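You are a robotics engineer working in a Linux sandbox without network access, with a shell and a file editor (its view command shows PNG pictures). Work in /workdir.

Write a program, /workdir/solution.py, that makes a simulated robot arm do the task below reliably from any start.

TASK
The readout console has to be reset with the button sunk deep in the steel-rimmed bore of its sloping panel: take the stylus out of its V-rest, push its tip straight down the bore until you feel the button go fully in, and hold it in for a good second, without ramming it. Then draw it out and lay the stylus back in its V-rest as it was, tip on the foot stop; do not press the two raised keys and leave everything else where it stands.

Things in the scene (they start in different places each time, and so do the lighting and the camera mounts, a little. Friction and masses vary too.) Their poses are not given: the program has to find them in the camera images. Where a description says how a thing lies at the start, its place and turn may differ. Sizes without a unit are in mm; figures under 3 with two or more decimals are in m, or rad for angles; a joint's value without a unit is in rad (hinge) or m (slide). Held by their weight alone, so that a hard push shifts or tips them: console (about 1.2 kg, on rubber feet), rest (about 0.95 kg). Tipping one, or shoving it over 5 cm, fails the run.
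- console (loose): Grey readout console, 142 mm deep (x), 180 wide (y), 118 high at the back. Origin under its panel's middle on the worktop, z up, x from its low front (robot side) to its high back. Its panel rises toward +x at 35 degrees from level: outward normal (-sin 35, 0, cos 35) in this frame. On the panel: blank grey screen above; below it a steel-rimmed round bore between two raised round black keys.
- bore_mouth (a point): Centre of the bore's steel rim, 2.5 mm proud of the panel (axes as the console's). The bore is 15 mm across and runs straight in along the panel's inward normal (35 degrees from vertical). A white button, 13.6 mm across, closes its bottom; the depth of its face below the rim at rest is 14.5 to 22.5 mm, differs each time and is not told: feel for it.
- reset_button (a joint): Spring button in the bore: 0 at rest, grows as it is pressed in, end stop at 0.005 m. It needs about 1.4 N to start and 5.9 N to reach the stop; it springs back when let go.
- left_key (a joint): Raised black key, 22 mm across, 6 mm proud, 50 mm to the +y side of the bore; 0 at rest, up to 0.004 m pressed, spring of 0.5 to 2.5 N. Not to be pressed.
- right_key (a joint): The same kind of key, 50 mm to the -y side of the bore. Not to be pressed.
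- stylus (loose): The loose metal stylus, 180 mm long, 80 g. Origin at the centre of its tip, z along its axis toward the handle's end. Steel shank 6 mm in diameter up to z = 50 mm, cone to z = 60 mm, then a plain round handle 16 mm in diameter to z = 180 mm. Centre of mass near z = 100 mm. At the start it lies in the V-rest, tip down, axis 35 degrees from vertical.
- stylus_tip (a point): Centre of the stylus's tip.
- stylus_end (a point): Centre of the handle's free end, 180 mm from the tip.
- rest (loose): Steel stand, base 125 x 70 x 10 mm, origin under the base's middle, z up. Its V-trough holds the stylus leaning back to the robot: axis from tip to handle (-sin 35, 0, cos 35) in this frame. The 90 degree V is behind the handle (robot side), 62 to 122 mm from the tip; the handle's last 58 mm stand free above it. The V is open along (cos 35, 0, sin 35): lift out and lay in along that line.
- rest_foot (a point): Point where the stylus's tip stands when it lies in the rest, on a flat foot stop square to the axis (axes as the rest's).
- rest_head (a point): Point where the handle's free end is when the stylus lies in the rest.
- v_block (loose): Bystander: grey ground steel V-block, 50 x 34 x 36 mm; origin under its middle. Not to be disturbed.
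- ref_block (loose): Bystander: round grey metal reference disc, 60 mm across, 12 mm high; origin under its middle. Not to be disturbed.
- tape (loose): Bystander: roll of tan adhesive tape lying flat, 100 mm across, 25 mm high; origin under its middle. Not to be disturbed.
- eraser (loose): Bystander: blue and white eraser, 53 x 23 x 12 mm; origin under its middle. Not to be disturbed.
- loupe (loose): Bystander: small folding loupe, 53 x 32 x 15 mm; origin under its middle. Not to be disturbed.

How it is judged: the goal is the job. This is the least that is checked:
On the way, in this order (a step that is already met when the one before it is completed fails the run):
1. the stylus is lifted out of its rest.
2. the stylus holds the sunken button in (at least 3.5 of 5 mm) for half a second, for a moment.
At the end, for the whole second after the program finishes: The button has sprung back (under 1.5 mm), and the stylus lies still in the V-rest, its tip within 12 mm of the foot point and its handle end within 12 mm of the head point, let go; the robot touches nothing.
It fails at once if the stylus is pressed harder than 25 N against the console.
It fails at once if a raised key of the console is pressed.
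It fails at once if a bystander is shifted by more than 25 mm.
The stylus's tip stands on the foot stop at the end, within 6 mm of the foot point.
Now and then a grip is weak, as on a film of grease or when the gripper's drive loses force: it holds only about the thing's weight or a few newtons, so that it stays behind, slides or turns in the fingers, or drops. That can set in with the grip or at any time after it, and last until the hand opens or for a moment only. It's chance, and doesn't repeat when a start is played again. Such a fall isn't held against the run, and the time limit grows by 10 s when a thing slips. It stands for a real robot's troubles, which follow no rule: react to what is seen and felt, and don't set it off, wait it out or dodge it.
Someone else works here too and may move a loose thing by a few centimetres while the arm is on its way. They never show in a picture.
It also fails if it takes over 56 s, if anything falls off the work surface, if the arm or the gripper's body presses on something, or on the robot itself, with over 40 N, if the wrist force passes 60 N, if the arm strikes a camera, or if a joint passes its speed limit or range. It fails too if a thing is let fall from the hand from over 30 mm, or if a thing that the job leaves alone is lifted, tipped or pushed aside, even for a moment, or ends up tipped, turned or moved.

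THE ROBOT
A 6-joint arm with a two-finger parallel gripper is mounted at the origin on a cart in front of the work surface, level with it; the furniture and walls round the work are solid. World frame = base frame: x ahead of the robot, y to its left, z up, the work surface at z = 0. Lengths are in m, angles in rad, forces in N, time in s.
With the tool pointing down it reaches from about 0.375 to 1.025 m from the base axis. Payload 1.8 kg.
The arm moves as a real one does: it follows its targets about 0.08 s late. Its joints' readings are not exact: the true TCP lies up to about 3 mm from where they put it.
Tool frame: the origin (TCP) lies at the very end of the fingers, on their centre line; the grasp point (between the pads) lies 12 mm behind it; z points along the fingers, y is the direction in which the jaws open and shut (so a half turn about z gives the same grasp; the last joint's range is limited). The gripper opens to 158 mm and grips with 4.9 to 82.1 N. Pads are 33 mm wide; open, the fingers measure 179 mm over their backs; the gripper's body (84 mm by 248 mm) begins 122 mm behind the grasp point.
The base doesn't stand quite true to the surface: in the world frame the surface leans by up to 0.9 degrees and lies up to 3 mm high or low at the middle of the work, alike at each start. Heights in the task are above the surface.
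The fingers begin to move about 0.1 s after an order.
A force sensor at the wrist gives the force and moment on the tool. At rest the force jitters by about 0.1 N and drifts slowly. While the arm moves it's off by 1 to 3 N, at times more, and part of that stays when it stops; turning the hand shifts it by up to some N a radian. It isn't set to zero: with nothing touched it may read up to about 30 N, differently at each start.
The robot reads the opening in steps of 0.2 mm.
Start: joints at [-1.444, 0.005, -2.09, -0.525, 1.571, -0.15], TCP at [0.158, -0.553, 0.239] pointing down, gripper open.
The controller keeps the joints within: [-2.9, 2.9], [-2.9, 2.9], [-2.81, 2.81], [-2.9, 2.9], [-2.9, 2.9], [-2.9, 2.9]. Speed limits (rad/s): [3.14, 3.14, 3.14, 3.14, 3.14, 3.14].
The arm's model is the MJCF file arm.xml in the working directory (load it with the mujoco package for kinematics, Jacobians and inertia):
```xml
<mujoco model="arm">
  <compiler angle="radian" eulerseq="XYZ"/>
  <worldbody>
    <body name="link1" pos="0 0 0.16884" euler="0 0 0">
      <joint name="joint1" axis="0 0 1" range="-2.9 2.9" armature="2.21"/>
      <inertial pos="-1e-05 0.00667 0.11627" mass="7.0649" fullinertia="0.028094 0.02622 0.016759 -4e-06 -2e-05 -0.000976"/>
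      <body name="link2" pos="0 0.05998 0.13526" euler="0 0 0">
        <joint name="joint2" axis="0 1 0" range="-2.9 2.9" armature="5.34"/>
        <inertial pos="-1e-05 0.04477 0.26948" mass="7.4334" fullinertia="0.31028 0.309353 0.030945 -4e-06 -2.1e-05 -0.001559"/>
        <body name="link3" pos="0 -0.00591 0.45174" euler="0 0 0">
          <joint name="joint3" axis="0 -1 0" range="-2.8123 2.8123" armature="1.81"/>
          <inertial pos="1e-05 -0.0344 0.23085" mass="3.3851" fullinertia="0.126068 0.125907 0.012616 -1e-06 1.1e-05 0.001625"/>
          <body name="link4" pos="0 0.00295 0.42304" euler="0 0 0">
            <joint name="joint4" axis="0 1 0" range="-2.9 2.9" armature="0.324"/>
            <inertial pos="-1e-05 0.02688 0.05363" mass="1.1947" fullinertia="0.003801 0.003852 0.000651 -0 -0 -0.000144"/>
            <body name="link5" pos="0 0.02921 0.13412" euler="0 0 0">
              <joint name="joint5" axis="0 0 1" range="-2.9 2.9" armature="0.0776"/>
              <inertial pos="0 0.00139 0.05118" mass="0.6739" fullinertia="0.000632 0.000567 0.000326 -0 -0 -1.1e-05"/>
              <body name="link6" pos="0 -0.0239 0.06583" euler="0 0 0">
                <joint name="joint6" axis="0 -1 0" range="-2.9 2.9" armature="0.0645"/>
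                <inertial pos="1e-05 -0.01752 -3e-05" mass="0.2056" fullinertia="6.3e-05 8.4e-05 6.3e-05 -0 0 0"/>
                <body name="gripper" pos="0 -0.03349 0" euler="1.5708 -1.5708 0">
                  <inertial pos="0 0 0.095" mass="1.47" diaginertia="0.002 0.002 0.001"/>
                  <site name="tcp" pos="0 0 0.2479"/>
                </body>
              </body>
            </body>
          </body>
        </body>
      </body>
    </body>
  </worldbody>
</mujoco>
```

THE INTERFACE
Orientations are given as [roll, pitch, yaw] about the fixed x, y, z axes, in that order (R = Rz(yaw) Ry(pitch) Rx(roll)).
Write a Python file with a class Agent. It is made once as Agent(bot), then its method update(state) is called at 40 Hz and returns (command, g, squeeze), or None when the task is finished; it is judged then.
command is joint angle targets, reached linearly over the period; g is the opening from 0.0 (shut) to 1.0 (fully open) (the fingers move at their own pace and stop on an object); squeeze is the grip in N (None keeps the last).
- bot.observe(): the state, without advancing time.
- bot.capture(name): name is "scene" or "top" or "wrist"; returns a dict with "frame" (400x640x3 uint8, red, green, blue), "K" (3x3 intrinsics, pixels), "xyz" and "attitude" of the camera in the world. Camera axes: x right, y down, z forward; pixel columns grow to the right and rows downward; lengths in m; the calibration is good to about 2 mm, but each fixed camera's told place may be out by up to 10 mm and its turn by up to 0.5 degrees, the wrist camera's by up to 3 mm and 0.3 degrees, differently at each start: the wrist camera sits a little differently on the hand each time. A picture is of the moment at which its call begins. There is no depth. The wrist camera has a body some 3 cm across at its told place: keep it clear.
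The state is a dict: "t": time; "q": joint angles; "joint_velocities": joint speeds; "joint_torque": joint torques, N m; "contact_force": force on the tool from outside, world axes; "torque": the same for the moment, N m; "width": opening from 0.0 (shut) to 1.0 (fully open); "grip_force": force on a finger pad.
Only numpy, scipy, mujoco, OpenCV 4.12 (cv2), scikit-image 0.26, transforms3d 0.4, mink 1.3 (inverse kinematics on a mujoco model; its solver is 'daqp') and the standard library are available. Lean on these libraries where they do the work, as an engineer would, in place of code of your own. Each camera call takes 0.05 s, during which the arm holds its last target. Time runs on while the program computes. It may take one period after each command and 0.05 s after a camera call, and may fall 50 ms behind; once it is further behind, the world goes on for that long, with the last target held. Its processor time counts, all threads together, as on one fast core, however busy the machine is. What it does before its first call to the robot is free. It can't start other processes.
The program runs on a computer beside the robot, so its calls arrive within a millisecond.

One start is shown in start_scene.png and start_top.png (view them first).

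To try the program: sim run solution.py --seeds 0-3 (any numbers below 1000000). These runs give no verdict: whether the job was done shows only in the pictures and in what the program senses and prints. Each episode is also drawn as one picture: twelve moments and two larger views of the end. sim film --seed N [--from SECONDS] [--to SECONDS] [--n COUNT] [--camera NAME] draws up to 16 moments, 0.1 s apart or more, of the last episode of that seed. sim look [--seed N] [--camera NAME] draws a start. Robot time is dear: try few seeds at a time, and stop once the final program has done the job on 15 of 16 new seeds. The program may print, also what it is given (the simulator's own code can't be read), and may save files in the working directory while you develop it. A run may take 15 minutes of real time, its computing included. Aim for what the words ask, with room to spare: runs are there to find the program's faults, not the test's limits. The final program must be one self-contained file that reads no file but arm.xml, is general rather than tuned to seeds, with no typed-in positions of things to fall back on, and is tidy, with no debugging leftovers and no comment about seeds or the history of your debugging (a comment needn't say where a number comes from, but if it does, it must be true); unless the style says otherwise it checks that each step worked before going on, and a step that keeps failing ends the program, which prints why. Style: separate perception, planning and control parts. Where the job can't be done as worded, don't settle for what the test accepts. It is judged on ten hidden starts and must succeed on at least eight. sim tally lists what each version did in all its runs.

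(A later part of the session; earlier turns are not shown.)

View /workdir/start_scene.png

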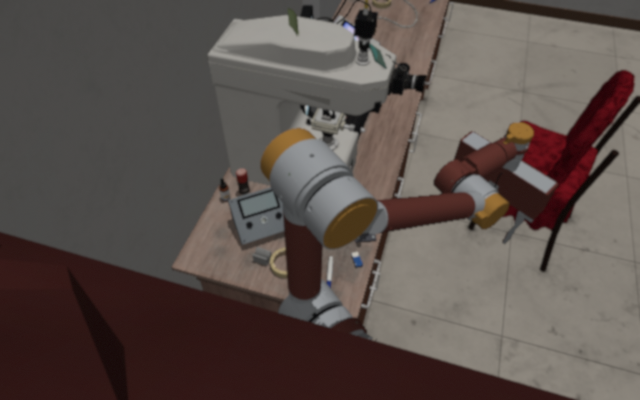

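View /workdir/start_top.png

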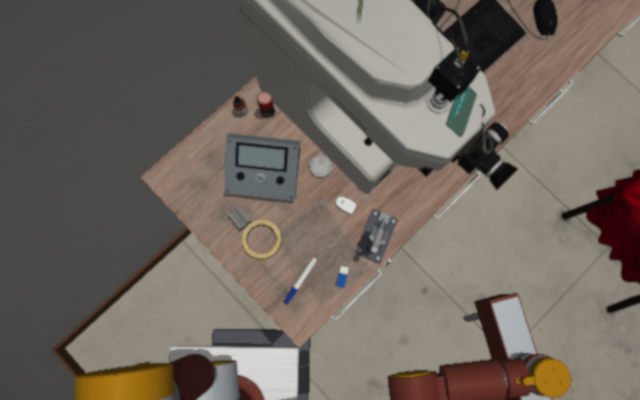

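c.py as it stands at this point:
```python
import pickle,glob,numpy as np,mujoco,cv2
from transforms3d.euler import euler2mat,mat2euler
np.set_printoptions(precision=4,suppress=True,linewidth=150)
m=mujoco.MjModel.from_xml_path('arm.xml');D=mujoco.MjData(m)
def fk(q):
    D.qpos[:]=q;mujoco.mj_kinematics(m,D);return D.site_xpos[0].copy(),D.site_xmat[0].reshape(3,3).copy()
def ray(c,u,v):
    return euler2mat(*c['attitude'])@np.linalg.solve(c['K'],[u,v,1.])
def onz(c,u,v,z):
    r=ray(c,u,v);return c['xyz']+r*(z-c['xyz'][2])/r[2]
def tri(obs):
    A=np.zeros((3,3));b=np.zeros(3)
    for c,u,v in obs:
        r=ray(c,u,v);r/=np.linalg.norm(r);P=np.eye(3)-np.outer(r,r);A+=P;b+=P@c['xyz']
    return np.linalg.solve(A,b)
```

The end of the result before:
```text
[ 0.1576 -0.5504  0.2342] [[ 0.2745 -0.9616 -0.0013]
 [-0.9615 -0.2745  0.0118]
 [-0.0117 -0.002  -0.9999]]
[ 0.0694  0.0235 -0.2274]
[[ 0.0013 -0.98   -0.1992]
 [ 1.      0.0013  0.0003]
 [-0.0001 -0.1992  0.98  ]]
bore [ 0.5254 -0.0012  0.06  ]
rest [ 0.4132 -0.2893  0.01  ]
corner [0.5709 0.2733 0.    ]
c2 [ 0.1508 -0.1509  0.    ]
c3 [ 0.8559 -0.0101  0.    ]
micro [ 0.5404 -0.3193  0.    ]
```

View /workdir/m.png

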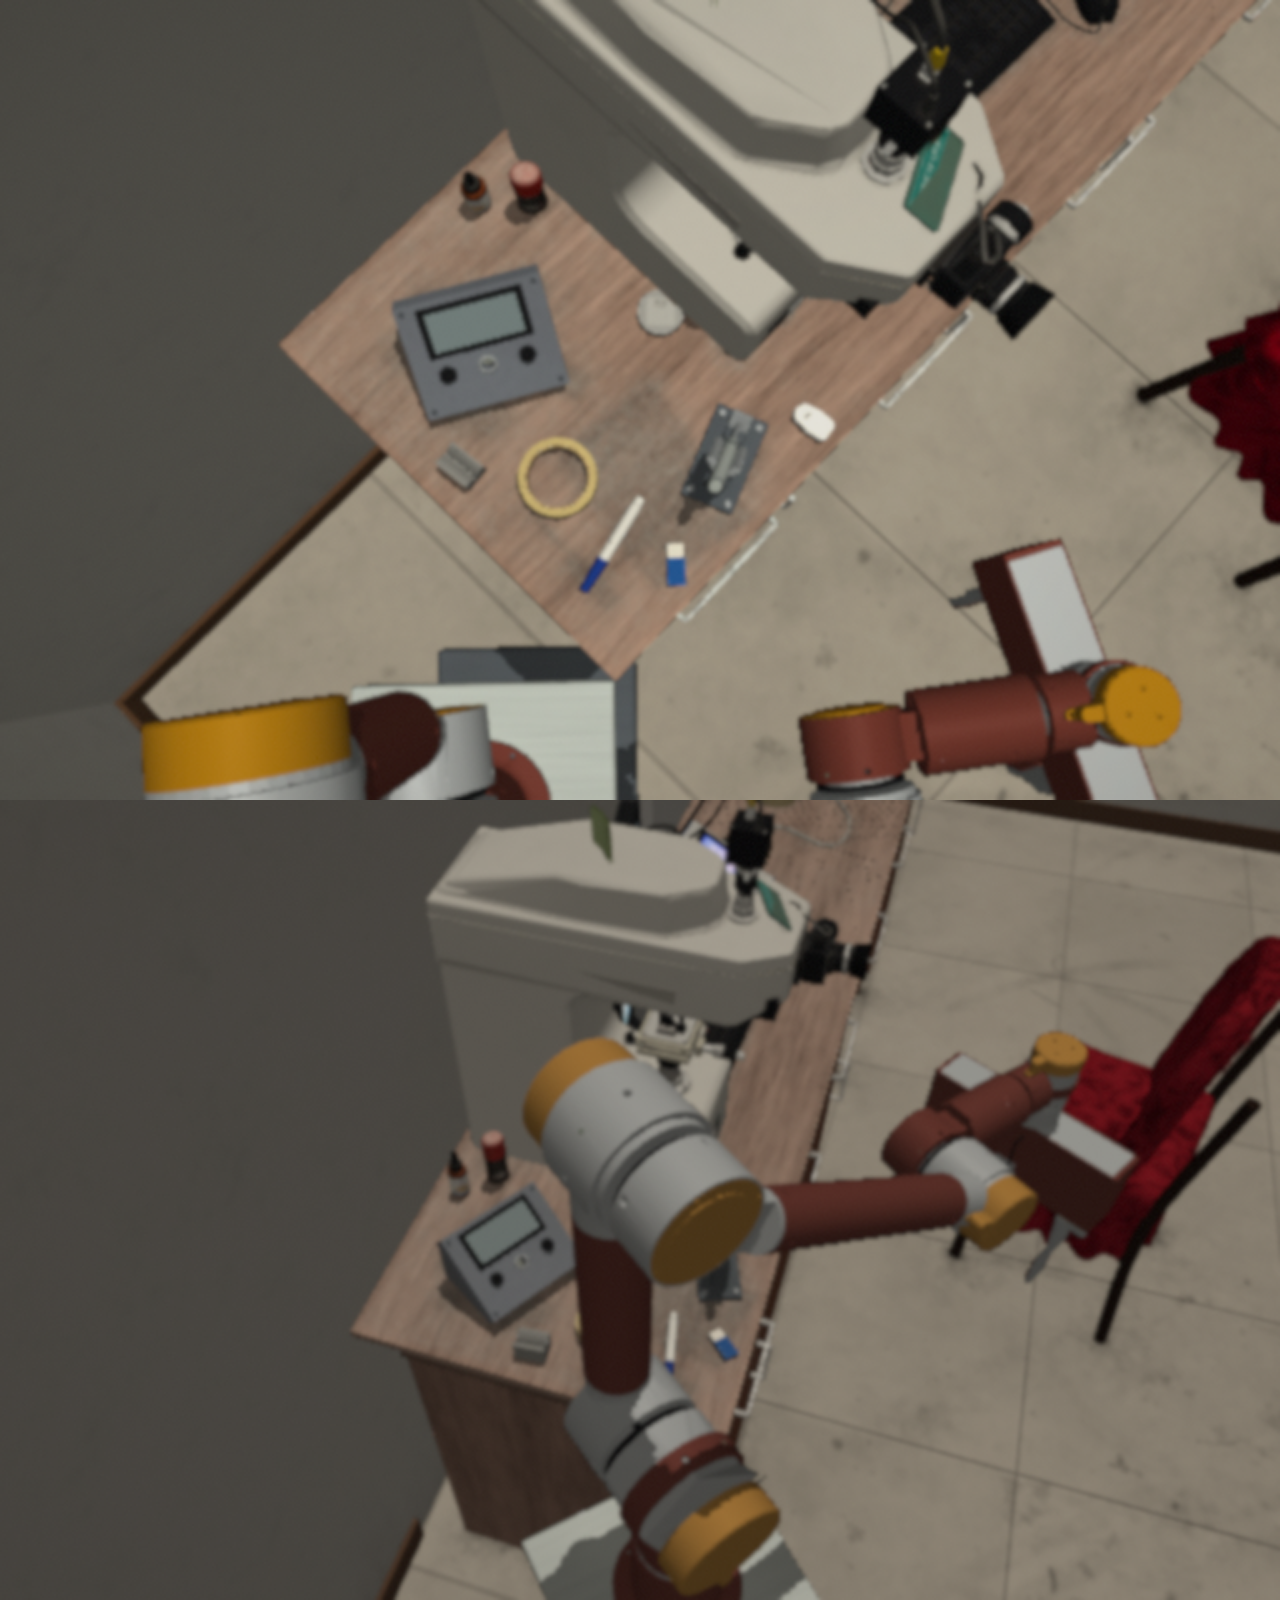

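```bash
cd /workdir; cat >> c.py <<'E'
def ik(p,R,q):
    q=np.array(q,float);jp=np.zeros((3,6));jr=np.zeros((3,6))
    from scipy.spatial.transform import Rotation as Ro
    for i in range(200):
        P,Q=fk(q);mujoco.mj_comPos(m,D);mujoco.mj_jacSite(m,D,jp,jr,0)
        e=np.r_[p-P,Ro.from_matrix(R@Q.T).as_rotvec()]
        if np.abs(e).max()<1e-6:break
        J=np.vstack([jp,jr]);dq=J.T@np.linalg.solve(J@J.T+1e-5*np.eye(6),e);q+=dq*min(1,.2/np.abs(dq).max())
    return q,np.abs(e).max()
def tool(yaw,tilt=0):
    return euler2mat(0,0,yaw)@euler2mat(0,-tilt,0)@np.diag([1,-1,-1.])
E
python -c "
from c import *
d=pickle.load(open(sorted(glob.glob('d/start*'))[0],'rb'))
t,s=d['top'],d['scene']
for n,a,b in [('head corner',(822,258),(738,962)),('head corner2',(915,278),(790,952)),('eyep',(1030,315),(868,962)),('chrome',(885,165),(742,912)),('card',(935,232),(790,930)),('lowcorner',(800,297),(735,1025))]:
  print(n,tri([(t,a[0]/2,a[1]/2),(s,b[0]/2,b[1]/2-400)]))
for pos,yaw in (([.35,-.25,.14],-.45),([.44,0,.2],0)):
 for tilt in (-20,0,10,20,35):
  q,e=ik(np.array(pos),tool(yaw,np.radians(tilt)),[-.6,0,-2.09,-.5,1.57,0]);print(tilt,q,e,D.xpos[4],D.xpos[3])
"
```

```text
head corner [ 0.4966 -0.341   0.5411]
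head corner2 [ 0.4798 -0.4112  0.5422]
eyep [ 0.4548 -0.5156  0.506 ]
chrome [ 0.5703 -0.3918  0.5529]
card [ 0.5147 -0.4301  0.5472]
lowcorner [ 0.491  -0.3371  0.4437]
-20 [-0.7495  0.0139 -2.2285 -0.3369  1.4697 -0.2824] 1.8364386122904364e-09 [ 0.2859 -0.1881  0.4926] [0.0414 0.0353 0.7558]
0 [-0.8221 -0.1599 -2.5352 -0.8045  1.5708 -0.3721] 2.842725499441201e-10 [ 0.1925 -0.1234  0.4453] [-0.0094  0.0895  0.7501]
10 [-0.8742 -0.1823 -2.6843 -1.0906  1.6423 -0.4185] 1.2906526758449388e-07 [ 0.1532 -0.0943  0.4089] [-0.0111  0.0975  0.7484]
20 [-0.9405 -0.0946 -2.8267 -1.4719  1.7326 -0.4652] 2.0901377545401445e-08 [ 0.1202 -0.068   0.3658] [0.0185 0.0663 0.7538]
35 [-1.074   0.6647 -2.9909 -2.6016  1.9126 -0.5329] 9.278545442131261e-08 [ 0.0838 -0.0349  0.2913] [ 0.1803 -0.2192  0.6597]
-20 [-0.1591 -0.0509 -2.1162 -0.1494  1.5166 -0.1496] 1.4272200088427667e-10 [0.354  0.001  0.5545] [-0.0141  0.057   0.7553]
0 [-0.1973 -0.2708 -2.428  -0.5864  1.5708 -0.1973] 3.647698254560794e-10 [0.2382 0.0105 0.5053] [-0.1079  0.0767  0.7394]
10 [-0.2247 -0.3411 -2.5829 -0.8412  1.6095 -0.2214] 2.6262224468451018e-08 [0.1884 0.0154 0.4668] [-0.1353  0.0864  0.7298]
20 [-0.2599 -0.348  -2.7351 -1.1545  1.6588 -0.2448] 1.0048584853095122e-08 [0.1458 0.0202 0.4205] [-0.135   0.0918  0.7288]
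35 [-0.3316  0.0162 -2.9437 -1.974   1.7586 -0.2749] 5.715839617536257e-08 [0.0977 0.0267 0.3397] [0.0245 0.0487 0.7558]
```

```bash
cd /workdir; cat > p1.py <<'E'
import pickle,numpy as np,time,mujoco
from transforms3d.euler import euler2mat
from scipy.spatial.transform import Rotation as Ro, Slerp
m=mujoco.MjModel.from_xml_path('arm.xml');D=mujoco.MjData(m)
def fk(q):
    D.qpos[:]=q;mujoco.mj_kinematics(m,D);return D.site_xpos[0].copy(),D.site_xmat[0].reshape(3,3).copy()
def ik(p,R,q):
    q=np.array(q,float);jp=np.zeros((3,6));jr=np.zeros((3,6))
    for i in range(100):
        P,Q=fk(q);mujoco.mj_comPos(m,D);mujoco.mj_jacSite(m,D,jp,jr,0)
        e=np.r_[p-P,Ro.from_matrix(R@Q.T).as_rotvec()]
        if np.abs(e).max()<1e-6:break
        J=np.vstack([jp,jr]);dq=J.T@np.linalg.solve(J@J.T+1e-5*np.eye(6),e);q+=dq*min(1,.2/np.abs(dq).max())
    return q
def tool(yaw,tilt=0,roll=0):
    return euler2mat(0,0,yaw)@euler2mat(roll,-tilt,0)@np.diag([1,-1,-1.])
class Agent:
    def __init__(s,bot):
        s.bot=bot;s.st=bot.observe();s.q=s.st['q'].copy();s.gen=s.run();s.log=[];s.tr=[]
    def go(s,p,R,T):
        q1=ik(np.array(p),R,s.q);q0=s.q.copy();n=int(T*40);print(q1.round(2))
        for i in range(n):
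            u=(i+1)/n;s.q=q0+(q1-q0)*(10*u**3-15*u**4+6*u**5);yield
        for i in range(14): yield
        s.log.append(dict(st=s.bot.observe(),**{n:s.bot.capture(n) for n in ('wrist','top','scene')}))
    def run(s):
        yield from s.go([.2,-.42,.3],tool(-1.0),1.2)
        yield from s.go([.34,-.24,.25],tool(-.4),1.2)
        yield from s.go([.34,-.24,.19],tool(-.4),.8)
        yield from s.go([.34,-.22,.20],tool(-.4,.2),1)
        yield from s.go([.38,-.22,.20],tool(-.4,0,-.6),1.4)
        yield from s.go([.40,-.21,.17],tool(-.4,0,-.85),1.2)
        yield from s.go([.38,-.2,.25],tool(-.4,0,0),1.5)
        yield from s.go([.42,-.02,.25],tool(0.2),1.4)
        yield from s.go([.46,-.01,.15],tool(0.2),1)
        yield from s.go([.46,-.01,.13],tool(0.2,.3),1)
        yield from s.go([.48,.04,.16],tool(0.2,0,-.6),1.4)
        yield from s.go([.45,-.04,.17],tool(0.2,0,.4),1.6)
        pickle.dump((s.log,s.tr),open('d/sv_%d.pkl'%(time.time()*10),'wb'))
    def update(s,st):
        s.st=st;s.tr.append((s.q.copy(),st))
        try: next(s.gen)
        except StopIteration: return None
        return s.q,1.0,None
E
sim run p1.py --seeds 1; python -c "
from c import *
L,tr=pickle.load(open(sorted(glob.glob('d/sv*'))[-1],'rb'))
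ims=[l['wrist']['frame'][:,:,::-1] for l in L]
cv2.imwrite('m.png',np.vstack([np.hstack(ims[i:i+3]) for i in (0,3,6,9)]))"
```

View /workdir/m.png

```text
seed 1: ran (22.0 s)
  peaks (forces smoothed over 0.04 s; joint_speed as a share of its limit): {'wrist_N': 2.09, 'joint_speed': 0.37}
  printed:
    [-1.31 -0.33 -2.2  -0.3   1.57 -0.31]
    [-0.82 -0.42 -2.38 -0.39  1.57 -0.42]
    [-0.82 -0.32 -2.49 -0.6   1.57 -0.42]
    [-0.86 -0.48 -2.66 -0.78  1.66 -0.45]
    [-0.33 -0.15 -2.47 -0.7   0.97  0.09]
    [-0.17  0.06 -2.42 -0.66  0.75  0.33]
    [-0.69 -0.38 -2.36 -0.41  1.57 -0.29]
    [-0.25 -0.41 -2.37 -0.4   1.57 -0.45]
    [-0.21 -0.11 -2.46 -0.78  1.57 -0.41]
    [-0.31 -0.01 -2.73 -1.42  1.72 -0.49]
    [ 0.26  0.06 -2.43 -0.87  0.97  0.08]
    [-0.49 -0.09 -2.3  -0.37  1.88 -0.73]
seed 1 drawn, picture: /workdir/pics/film_3_1.png
1 run
```

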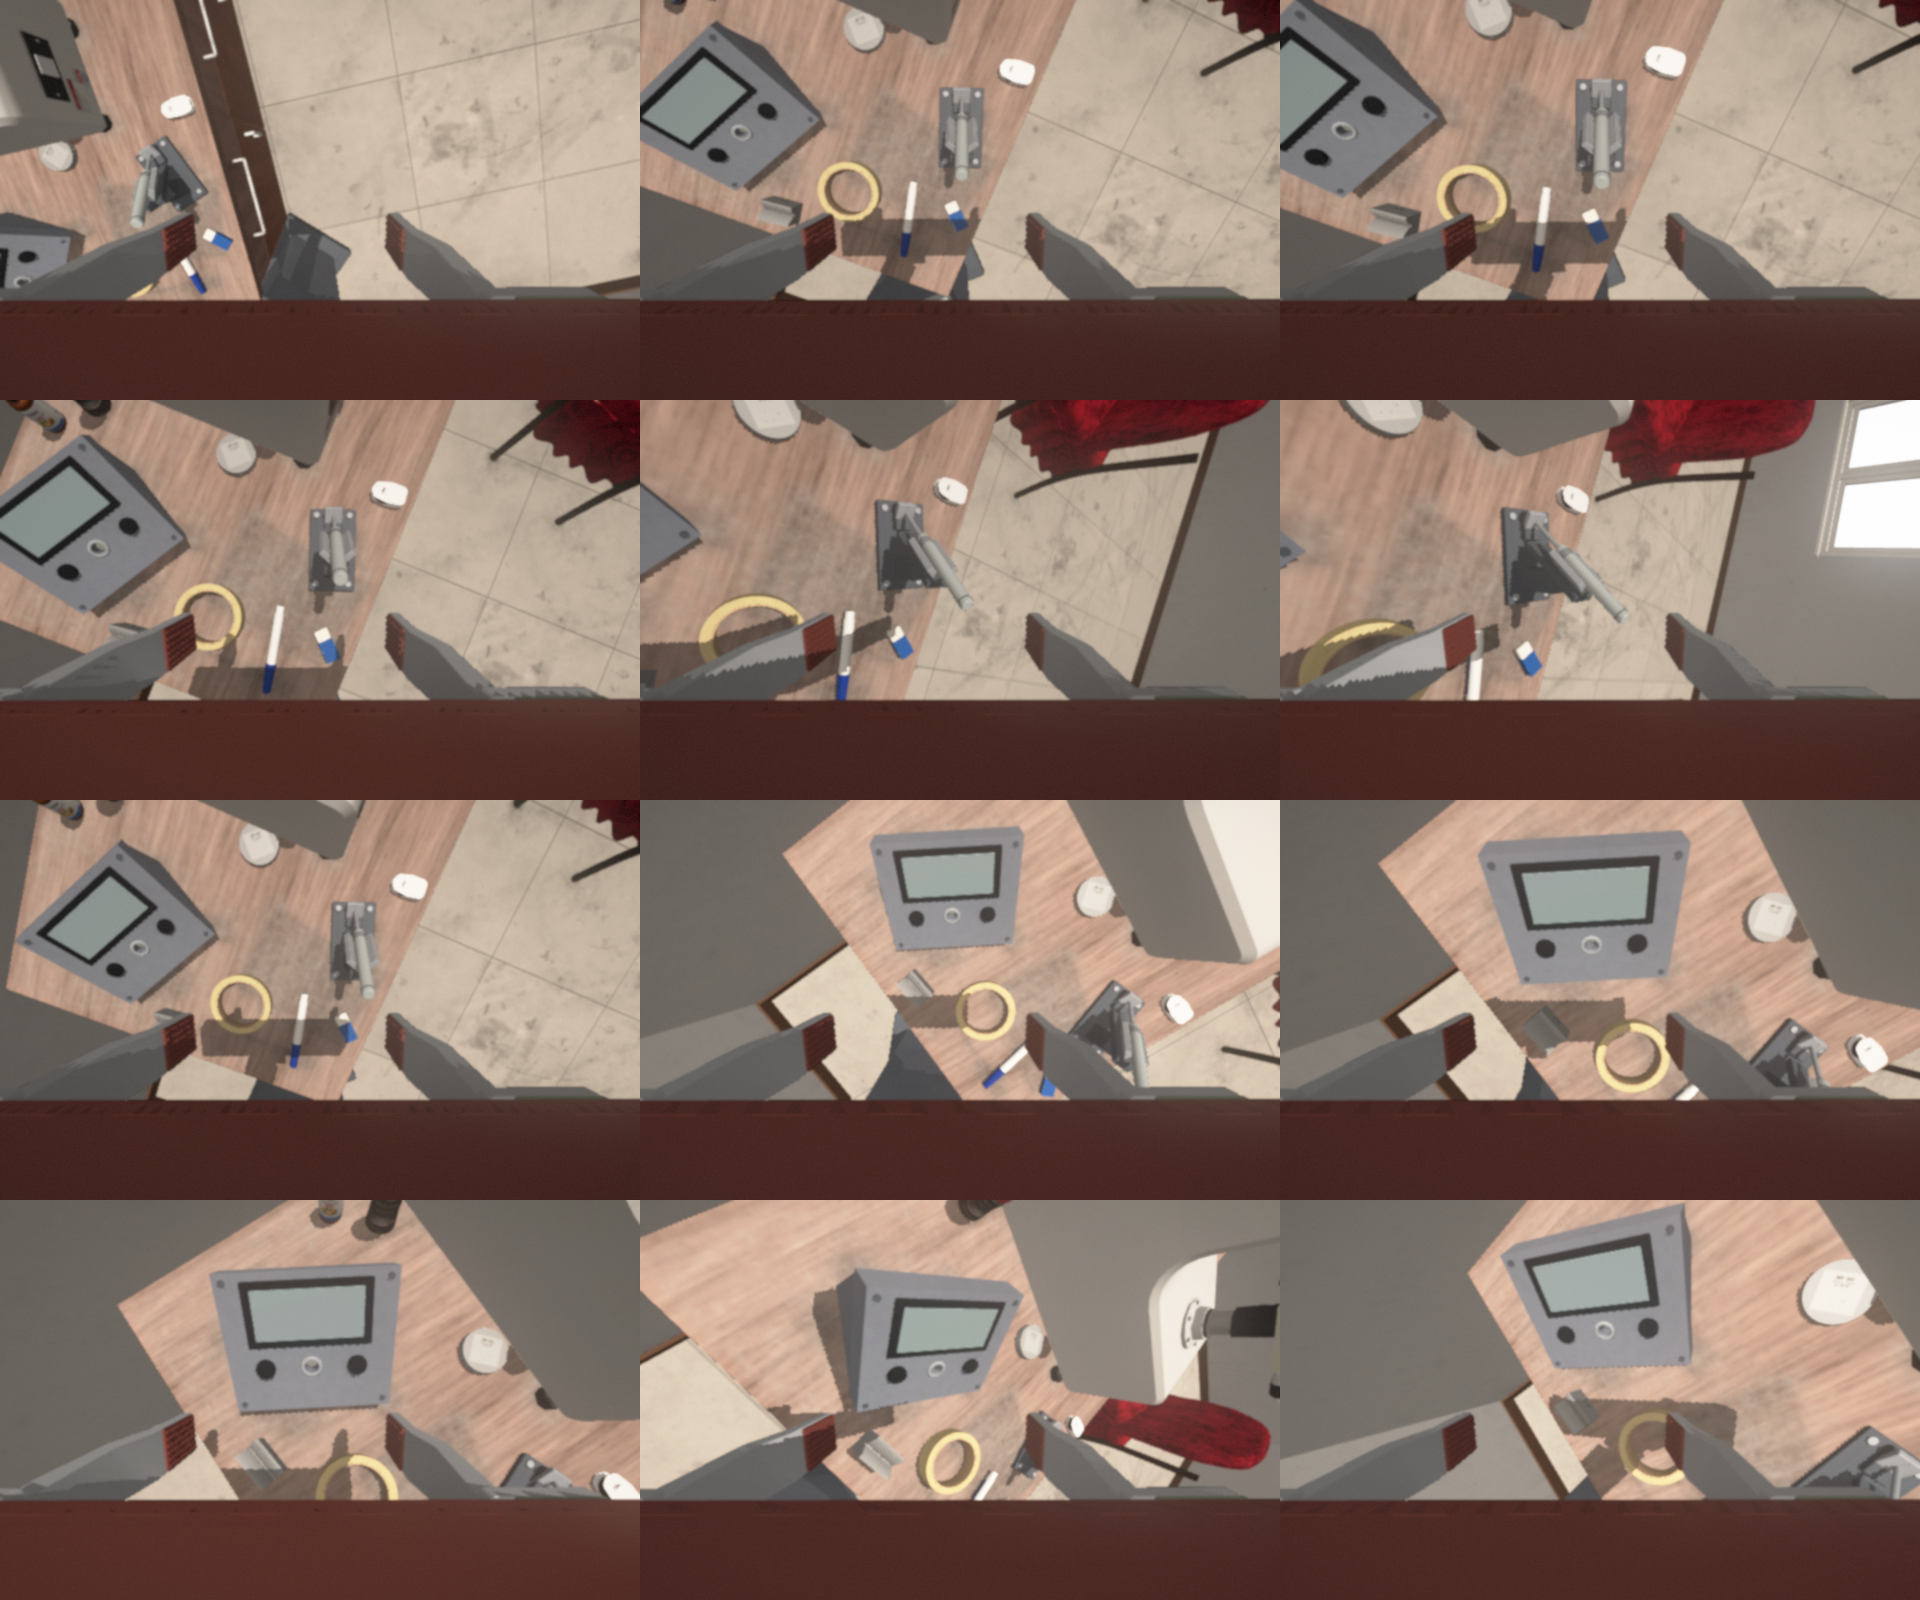

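```bash
cd /workdir; python -c "
from c import *
L,tr=pickle.load(open(sorted(glob.glob('d/sv*'))[-1],'rb'))
def crop(i,x,y,w=150,s=5): return cv2.resize(L[i]['wrist']['frame'][y:y+w,x:x+w,::-1],None,fx=s,fy=s,interpolation=cv2.INTER_CUBIC)
cv2.imwrite('m.png',np.vstack([np.hstack([crop(0,100,110),crop(2,250,60)]),np.hstack([crop(4,210,80),crop(5,210,85)])]))
cv2.imwrite('m2.png',np.hstack([crop(8,190,10,230,4),crop(9,190,30,230,4)]))
"
```

View /workdir/m.png

View /workdir/m2.png

View /workdir/pics/film_3_1.png

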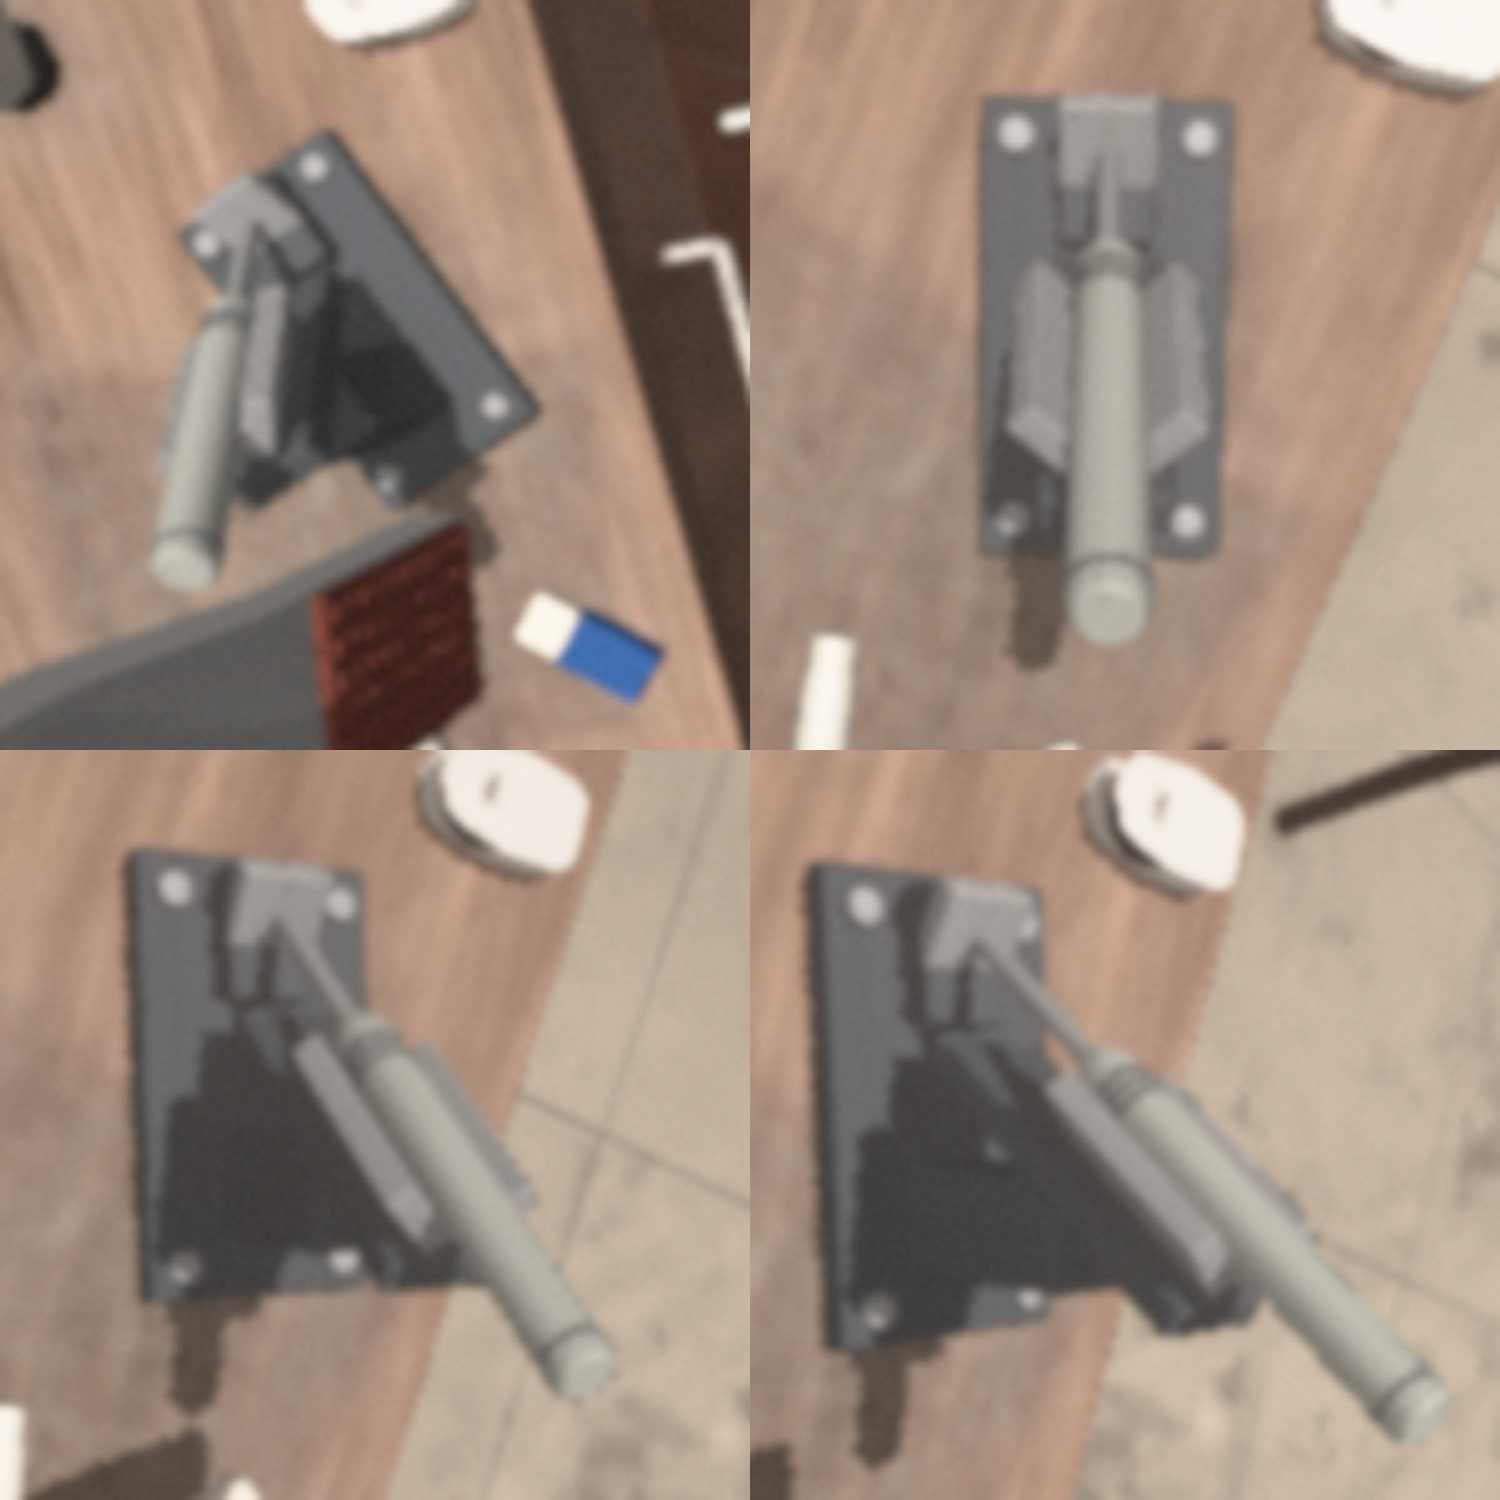

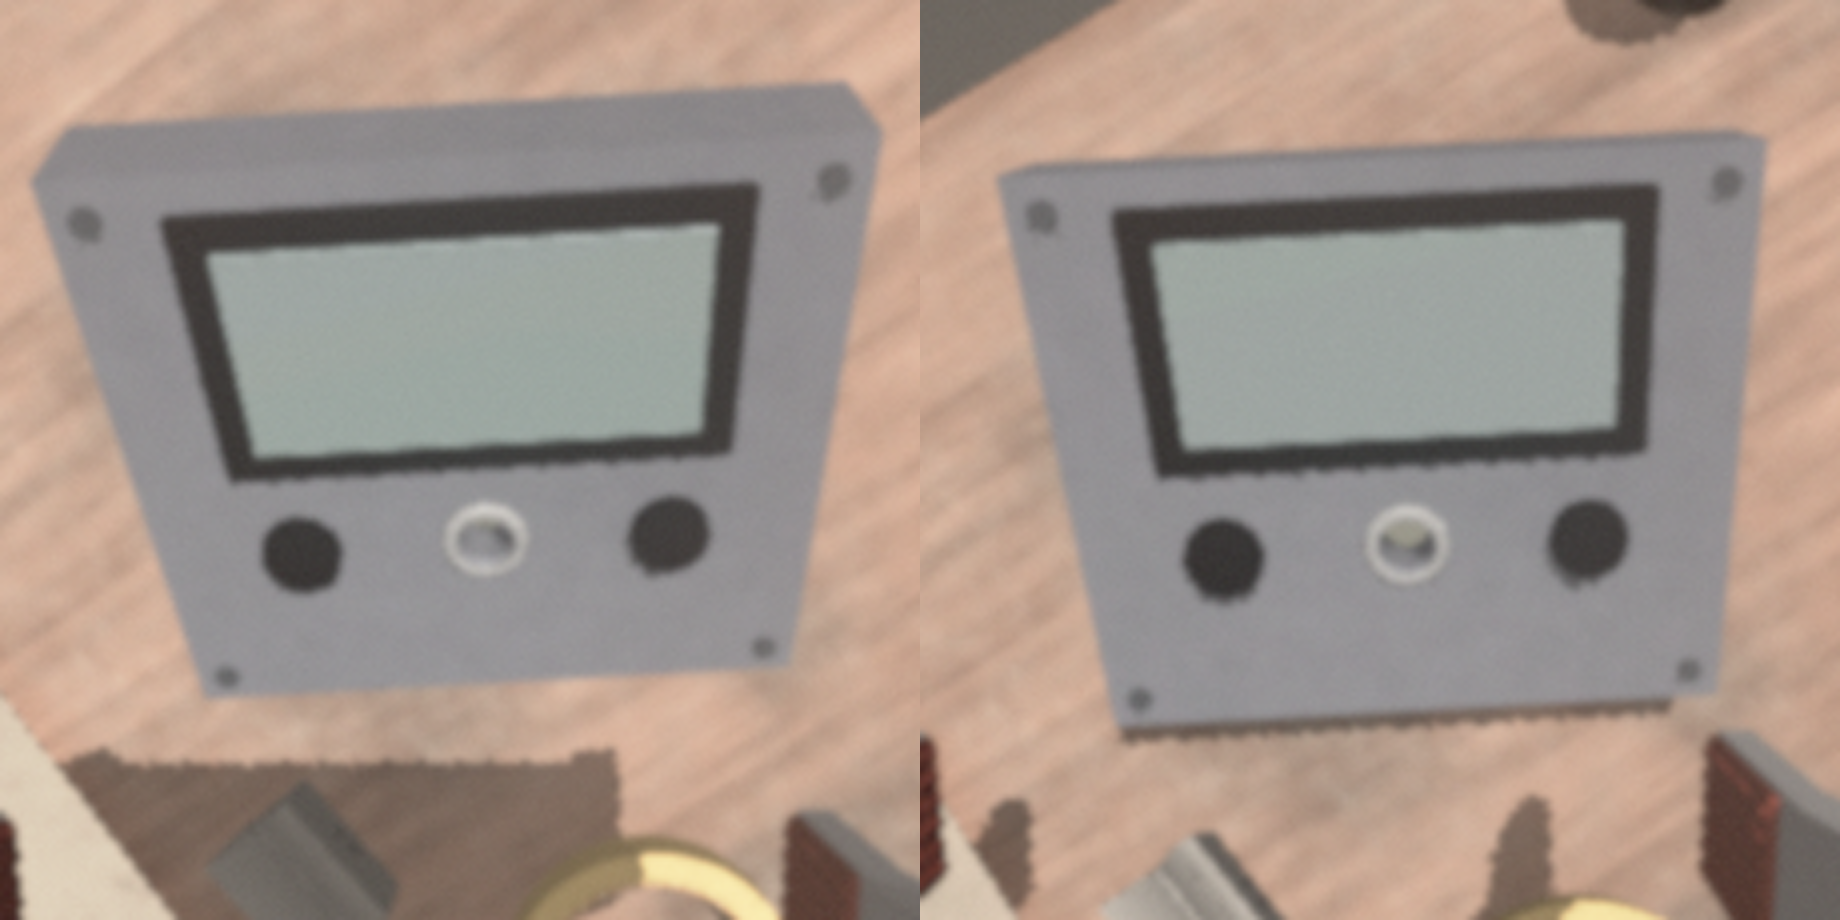

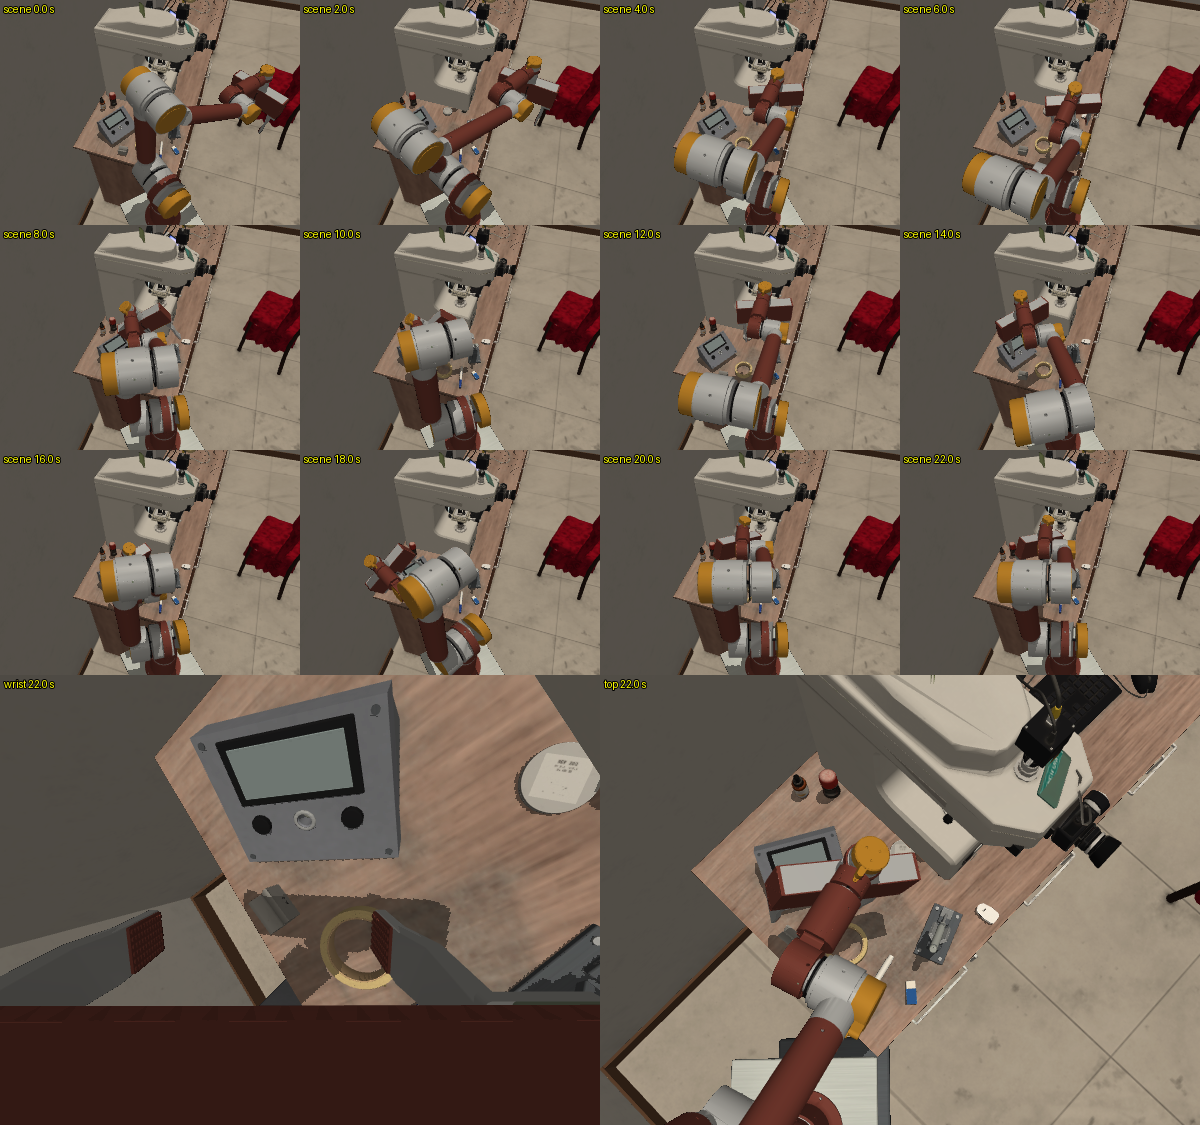

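```bash
cd /workdir; cat > ba.py <<'E'
from c import *
from scipy.optimize import least_squares
from scipy.spatial.transform import Rotation as Ro
L,tr=pickle.load(open(sorted(glob.glob('d/sv*'))[-1],'rb'))
obs=[]
def add(i,x0,y0,ox,oy,s,**k):
    for n,(X,Y) in k.items(): obs.append((i,n,x0+(X-ox+.5)/s-.5,y0+(Y-oy+.5)/s-.5))
add(0,100,110,0,0,5,FL=(205,245),FR=(313,166),BR=(494,406),BL=(388,485),end=(183,568),tip=(253,228),cFR=(329,128),cBR=(541,410),cFL=(177,236),vR=(256,397))
add(2,250,60,750,0,5,FL=(1015,133),FR=(1200,137),BR=(1188,521),BL=(1012,521),end=(1108,607),tip=(1110,152),cFR=(1234,102),cFL=(982,96),cBR=(1218,556),cBL=(979,554),fFL=(1061,97),fFR=(1158,97),fBL=(1061,187),fBR=(1156,187),vL=(1028,410),vR=(1188,410))
add(4,210,80,0,750,5,FL=(175,888),FR=(341,904),BR=(344,1260),BL=(183,1270),end=(585,1367),tip=(282,922),cFL=(140,850),cFR=(364,875),fFL=(245,865),fFR=(331,875),fBL=(231,944))
add(5,210,85,750,750,5,FL=(866,905),BR=(1030,1299),BL=(878,1312),end=(1418,1412),tip=(982,945),cFL=(826,864),fFL=(946,884),fBL=(925,965))
add(8,190,10,0,0,4,b=(486,539),kl=(301,554),kr=(670,534),oTL=(161,217),oTR=(759,183),oBL=(231,483),oBR=(731,453),iTL=(205,254),iTR=(719,224),iBL=(253,459),iBR=(702,431),sTL=(85,224),sTR=(833,181),sBL=(227,677),sBR=(764,648),pBL=(205,697),pBR=(789,664),pTL=(32,180),pTR=(882,130))
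add(9,190,30,920,0,4,b=(1407,544),kl=(1223,558),kr=(1589,539),oTL=(1112,211),oTR=(1659,184),oBL=(1159,477),oBR=(1645,451),iTL=(1151,242),iTR=(1623,219),iBL=(1184,451),iBR=(1617,428),sTL=(1042,217),sTR=(1726,183),sBL=(1140,699),sBR=(1689,670))
add(10,0,0,640,1200,1,b=(937,1369),kl=(896,1374),kr=(970.5,1366),sTL=(877,1298),sTR=(1015,1302),sBL=(864,1405),oTL=(888,1298),oTR=(1005,1299),oBL=(886,1359),oBR=(986,1353))
add(11,0,0,1280,1200,1,b=(1604.5,1330),kl=(1565.5,1334.5),kr=(1648,1328),sTR=(1670,1230),sBR=(1681,1358),oTL=(1519,1263),oTR=(1650,1233),oBL=(1546,1321),oBR=(1659,1309))
add(2,0,0,1280,0,1,b=(1343,130),kl=(1316,156),kr=(1373,105),sBR=(1436,117),sBL=(1340,189))
names=sorted({o[1] for o in obs});names=[n for n in names if sum(o[1]==n for o in obs)>1]
obs=[o for o in obs if o[1] in names]
P0=np.array([tri([(L[i]['wrist'],u,v) for i,m_,u,v in obs if m_==n]) for n in names])
def res(x):
    P=x[6:].reshape(-1,3);r=[]
    for i,n,u,v in obs:
        c=L[i]['wrist'];R=euler2mat(*c['attitude']);p=c['xyz']+R@x[:3];R=R@Ro.from_rotvec(x[3:6]).as_matrix()
        h=c['K']@R.T@(P[names.index(n)]-p);r+=[h[0]/h[2]-u,h[1]/h[2]-v]
    return np.r_[r,x[:3]/.002*.4,x[3:6]/.003*.4]
x0=np.r_[np.zeros(6),P0.ravel()];print(res(x0).std())
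s=least_squares(res,x0,loss='soft_l1',f_scale=.5);print(s.fun.std(),s.x[:6]);P=dict(zip(names,s.x[6:].reshape(-1,3)))
o=(P['FL']+P['FR']+P['BL']+P['BR'])/4;d=P['FL']+P['FR']-P['BL']-P['BR'];yaw=np.arctan2(d[1],d[0]);print('rest',o,yaw);o[2]=0
for n in names:
    if n[0] in 'FBetcfv':print(n,(euler2mat(0,0,yaw).T@(P[n]-o)*1000).round(1))
d=P['sTL']+P['sBL']-P['sTR']-P['sBR'];yaw=np.arctan2(-d[0],d[1]);print('con',P['b'],yaw)
R=euler2mat(0,-np.radians(35),yaw)
for n in names:
    if n[0] in 'bkoisp':print(n,(R.T@(P[n]-P['b'])*1000).round(1))
print(np.linalg.norm(P['end']-P['tip']))
for l in L:
    p,R=fk(l['st']['q']);print(R.T@(l['wrist']['xyz']-p),l['st']['contact_force'],l['st']['torque'])
print([ (tr[i][0]-tr[i][1]['q']).round(4) for i in (61,123,169,-1)])
E
python ba.py
```

```text
0.7965461711450391
0.8221250151726546 [ 0.      0.0004 -0.0019  0.0069  0.0015 -0.0001]
rest [ 0.4225 -0.3011  0.0089] -0.41964866498362646
BL [-52.8  25.5   8.3]
BR [-52.3 -25.5   8.3]
FL [52.4 25.3  9.7]
FR [ 52.7 -25.3   9.1]
cBR [-62.3 -35.5  -0.2]
cFL [61.9 34.   6.5]
cFR [ 62.8 -35.4   3. ]
end [-58.4  -1.7 168.1]
fBL [38.1 12.2 15.6]
fFL [57.9 12.3 26.4]
fFR [ 57.9 -12.8  28.5]
tip [44.4 -0.5 22.9]
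vR [-23.4 -17.8 118.4]
con [ 0.5347 -0.0098  0.066 ] 0.25259193003630315
b [0. 0. 0.]
iBL [29.2 56.9  2.4]
iBR [ 28.9 -56.5  -0.3]
iTL [80.1 56.7  3.5]
iTR [ 80.1 -55.9   2.2]
kl [-1.7 51.  -0.5]
kr [ -1.2 -50.    0.5]
oBL [21.3 65.4  0.4]
oBR [ 22.1 -64.2   2.2]
oTL [85.  67.5 -4.5]
oTR [ 87.1 -64.6  -1.1]
sBL [-46.1  82.   -3.6]
sBR [-55.4 -84.  -14.9]
sTL [86.4 81.9  0.4]
sTR [ 86.4 -80.9  -1.6]
0.17798006359589064
[ 0.0694  0.0234 -0.2273] [ 0.6204 -3.9312 -1.4278] [ 0.0337  0.0363 -0.0147]
[ 0.0694  0.0234 -0.2273] [ 0.7724 -3.5626 -2.0277] [-0.0013  0.0276 -0.0304]
[ 0.0694  0.0234 -0.2273] [ 0.5647 -3.5338 -1.8699] [ 0.0416  0.0446 -0.0251]
[ 0.0694  0.0234 -0.2273] [ 0.3089 -3.633  -1.76  ] [ 0.1553  0.3644 -0.0463]
[ 0.0694  0.0234 -0.2273] [ 0.8893 -3.6627 -1.8806] [ 0.9241 -0.3393 -0.0068]
[ 0.0694  0.0234 -0.2273] [ 0.7227 -3.5127 -2.0359] [ 1.2357 -0.457  -0.0204]
[ 0.0694  0.0234 -0.2273] [ 0.7681 -3.8448 -1.9744] [ 0.0136  0.0291 -0.0381]
[ 0.0694  0.0234 -0.2273] [ 0.6915 -3.4527 -1.6729] [ 0.0114  0.0364 -0.0475]
[ 0.0694  0.0234 -0.2273] [ 0.4244 -3.3096 -1.7512] [ 0.012   0.0089 -0.054 ]
[ 0.0694  0.0234 -0.2273] [ 0.0937 -3.3566 -1.9197] [-0.0746  0.5541 -0.0426]
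[ 0.0694  0.0234 -0.2273] [ 0.1612 -3.3755 -1.7848] [ 0.9652  0.227  -0.056 ]
[ 0.0694  0.0234 -0.2273] [ 0.5944 -3.7388 -2.0055] [-0.662  -0.0744 -0.0674]
[array([ 0.0006,  0.0006, -0.0004, -0.0001, -0.0002, -0.    ]), array([-0.001 , -0.0003, -0.    , -0.0008, -0.0002,  0.    ]), array([-0.001 ,  0.0009, -0.0004,  0.0005, -0.0002,  0.    ]), array([-0.0008, -0.0002,  0.0002,  0.    ,  0.001 , -0.0001])]
```

```bash
cd /workdir; cat > ed.py <<'E'
from c import *
from scipy.optimize import least_squares
from scipy.spatial.transform import Rotation as Ro
def rv(v): return cv2.Rodrigues(np.asarray(v,float))[0]
def chans(f):
    f=f.astype(np.float32); return [f.mean(2), f[...,0]-f[...,2]]
def line(a,b,n,ch,out,trim=.08):
    a,b=np.array(a,float),np.array(b,float);s=np.linspace(trim,1-trim,n)[:,None]
    return np.c_[a+s*(b-a),np.tile(b-a,(n,1))/np.linalg.norm(b-a),np.tile(out,(n,1)),np.full(n,ch)]
def circ(c,r,n,sg):
    a=np.arange(n)*2*np.pi/n;o=np.c_[np.cos(a),np.sin(a),0*a]
    return np.c_[c+r*o,-o[:,1],o[:,0],0*a,sg*o,0*a]
def rect(x0,x1,y,z,n,ch,sg):
    return np.vstack([line((x0,-y,z),(x0,y,z),n,ch,(-sg,0,0)),line((x1,-y,z),(x1,y,z),n,ch,(sg,0,0)),line((x0,y,z),(x1,y,z),n,ch,(0,sg,0)),line((x0,-y,z),(x1,-y,z),n,ch,(0,-sg,0))])
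def proj(K,R,p,P,k1=0):
    h=(P-p)@R;h=h[:,:2]/h[:,2:];h=h*(1+k1*(h**2).sum(1,keepdims=True));return h*K[0,0]+K[:2,2]
def measure(C,pr,E,rng):
    u=pr(E[:,:3]);t=pr(E[:,:3]+E[:,3:6]*.1)-u;o=pr(E[:,:3]+E[:,6:9]*.1)-u
    n=np.c_[-t[:,1],t[:,0]];n/=np.linalg.norm(n,axis=1,keepdims=True);n*=np.sign((n*o).sum(1))[:,None]
    s=np.arange(-rng-1,rng+1.01,.25);X=(u[:,None]+n[:,None]*s[None,:,None]).astype(np.float32)
    pf=np.where(E[:,9:]==0,cv2.remap(C[0],X[...,0],X[...,1],cv2.INTER_CUBIC),cv2.remap(C[1],X[...,0],X[...,1],cv2.INTER_CUBIC))
    from scipy.ndimage import gaussian_filter1d as gf
    g=gf(pf,2.5,axis=1,order=1)[:,3:-3]*4;s=s[3:-3];k=g[:,1:-1].argmax(1)+1;i=np.arange(len(k))
    a,b,c=g[i,k-1],g[i,k],g[i,k+1];ok=(b>a)&(b>=c)&(b>2.5)&(u[:,0]>5)&(u[:,0]<635)&(u[:,1]>5)&(u[:,1]<295)
    d=s[k]+.25*.5*(a-c)/np.minimum(a-2*b+c,-1e-6)
    return u+n*d[:,None],n,ok
E
cat > cal.py <<'E'
from ed import *
L,tr=pickle.load(open(sorted(glob.glob('d/sv*'))[-1],'rb'))
cp=dict(i0=29,i1=80,iy=56.5,iz=0,o0=21.5,o1=86,oy=65,oz=0,kz=.5,kr=11,ku=0,rr=10.5,s0=-47,s1=86,sy=82,sz=-2,sr=3.5)
def con(p):
    return np.vstack([rect(p['i0'],p['i1'],p['iy'],p['iz'],14,0,-1),rect(p['o0'],p['o1'],p['oy'],p['oz'],14,0,1)]+[circ((p['ku'],y,p['kz']),p['kr'],16,1) for y in(50,-50)]+[circ((0,0,0),p['rr'],20,-1)]+[circ((x,y*p['sy'],p['sz']),p['sr'],8,1) for x in (p['s0'],p['s1']) for y in (1,-1)])
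def run(build,par,views,o,R0,free_tilt=True):
  keys=list(par);x=np.r_[np.zeros(6+6+1),list(par.values())];x0=x.copy()
  def pr(x,i):
    c=L[i]['wrist'];R=euler2mat(*c['attitude']);p=c['xyz']+R@x[:3]/1e3;R=R@rv(x[3:6]/1e3)
    Ro_=rv(x[9:12]/1e3)@R0
    return (lambda P:proj(c['K'],R,p,o+x[6:9]/1e3+P@Ro_.T/1e3,x[12])),Ro_.T@(p-o)*1e3
  for rng in (3,2,1.5,1.5):
    M=[measure(chans(L[i]['wrist']['frame']),pr(x,i)[0],build(dict(zip(keys,x[13:])),pr(x,i)[1]),rng) for i in views]
    def res(x,sp=False):
        r=[(((pr(x,i)[0](build(dict(zip(keys,x[13:])),pr(x,i)[1])[:,:3])-t)*n).sum(1))[ok] for i,(t,n,ok) in zip(views,M)]
        if sp:return r
        return np.concatenate(r+[x[:3]/2*.3,x[3:6]/3*.3,x[9:11]/10*.3,(x[13:]-x0[13:])*.05])
    x=least_squares(res,x,loss='cauchy',f_scale=.4).x
  print(x[:13],dict(zip(keys,x[13:].round(1).tolist())),[ (len(r),round(float(1.48*np.median(abs(r))),2)) for r in res(x,True)],o+x[6:9]/1e3)
  return x,M
if __name__=='__main__':
  run(lambda p,c:con(p),cp,[1,2,3,6,7,8,9,10,11],np.array([.5347,-.0098,.066]),euler2mat(0,-np.radians(35),.2526))
  rp=dict(sx=52.5,sy=25.5,sz=11,sr=4.5,bx=62.5,by=35,end=180,fx=44.5,fz=21,hr=8)
  def rest(p,c):
    E=[circ((x*p['sx'],y*p['sy'],p['sz']),p['sr'],10,-1) for x in(1,-1) for y in (1,-1)]
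    for s in(1,-1):
        z=0 if s*c[1]>35 else 10;E.append(line((-62,s*p['by'],z),(62,s*p['by'],z),20,1,(0,s,0)))
        z=0 if s*c[0]>62.5 else 10;E.append(line((s*p['bx'],-35,z),(s*p['bx'],35,z),12,1,(s,0,0)))
    a=np.array([-np.sin(.6109),0,np.cos(.6109)]);f=np.array([p['fx'],0,p['fz']]);v=c-f;v-=a*(v@a);v/=np.linalg.norm(v);w=np.cross(a,v)
    for s in (1,-1): E.append(line(f+a*150+s*w*p['hr'],f+a*178+s*w*p['hr'],8,1,s*w))
    e=circ((0,0,0),p['hr'],24,1)[7:18];B=np.array([-v,np.cross(a,-v),a]);e[:,:3]=-e[:,:3]@B*np.array([1,1,1]);e[:,3:6]=e[:,3:6]@B;e[:,6:9]=-e[:,6:9]@B;e[:,:3]+=f+a*180;e[:,9]=1
    E.append(e)
    return np.vstack(E)
  x,M=run(rest,rp,[0,1,2,3,4,5,6,7],np.array([.4225,-.3011,-.002]),euler2mat(0,0,-.4196))
E
python cal.py
```

```text
[ 0.4209 -0.5126 -1.8839  3.3724  0.9507 -0.0542 -0.4064  0.1424 -0.6248  2.0207 -8.2476  3.7655  0.0005] {'i0': 29.8, 'i1': 80.6, 'iy': 56.6, 'iz': 2.0, 'o0': 22.0, 'o1': 87.9, 'oy': 65.0, 'oz': -0.3, 'kz': 0.7, 'kr': 11.3, 'ku': -1.6, 'rr': 11.6, 's0': -45.1, 's1': 86.9, 'sy': 81.2, 'sz': -1.0, 'sr': 3.6} [(182, 0.22), (132, 0.3), (173, 0.18), (196, 0.24), (196, 0.2), (196, 0.25), (196, 0.25), (196, 0.44), (196, 0.31)] [ 0.5343 -0.0097  0.0654]
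[  0.3063  -2.1727  -2.0495   4.9991   0.4011  -2.0716   2.2592  -0.4661  -1.4516   6.5553 -14.8381   4.0335  -0.0115] {'sx': 52.4, 'sy': 25.3, 'sz': 12.4, 'sr': 4.3, 'bx': 62.5, 'by': 34.7, 'end': 180.0, 'fx': 45.5, 'fz': 26.0, 'hr': 7.8} [(119, 0.34), (117, 0.19), (118, 0.21), (101, 0.26), (117, 0.33), (116, 0.35), (116, 0.2), (91, 0.31)] [ 0.4248 -0.3016 -0.0035]
```

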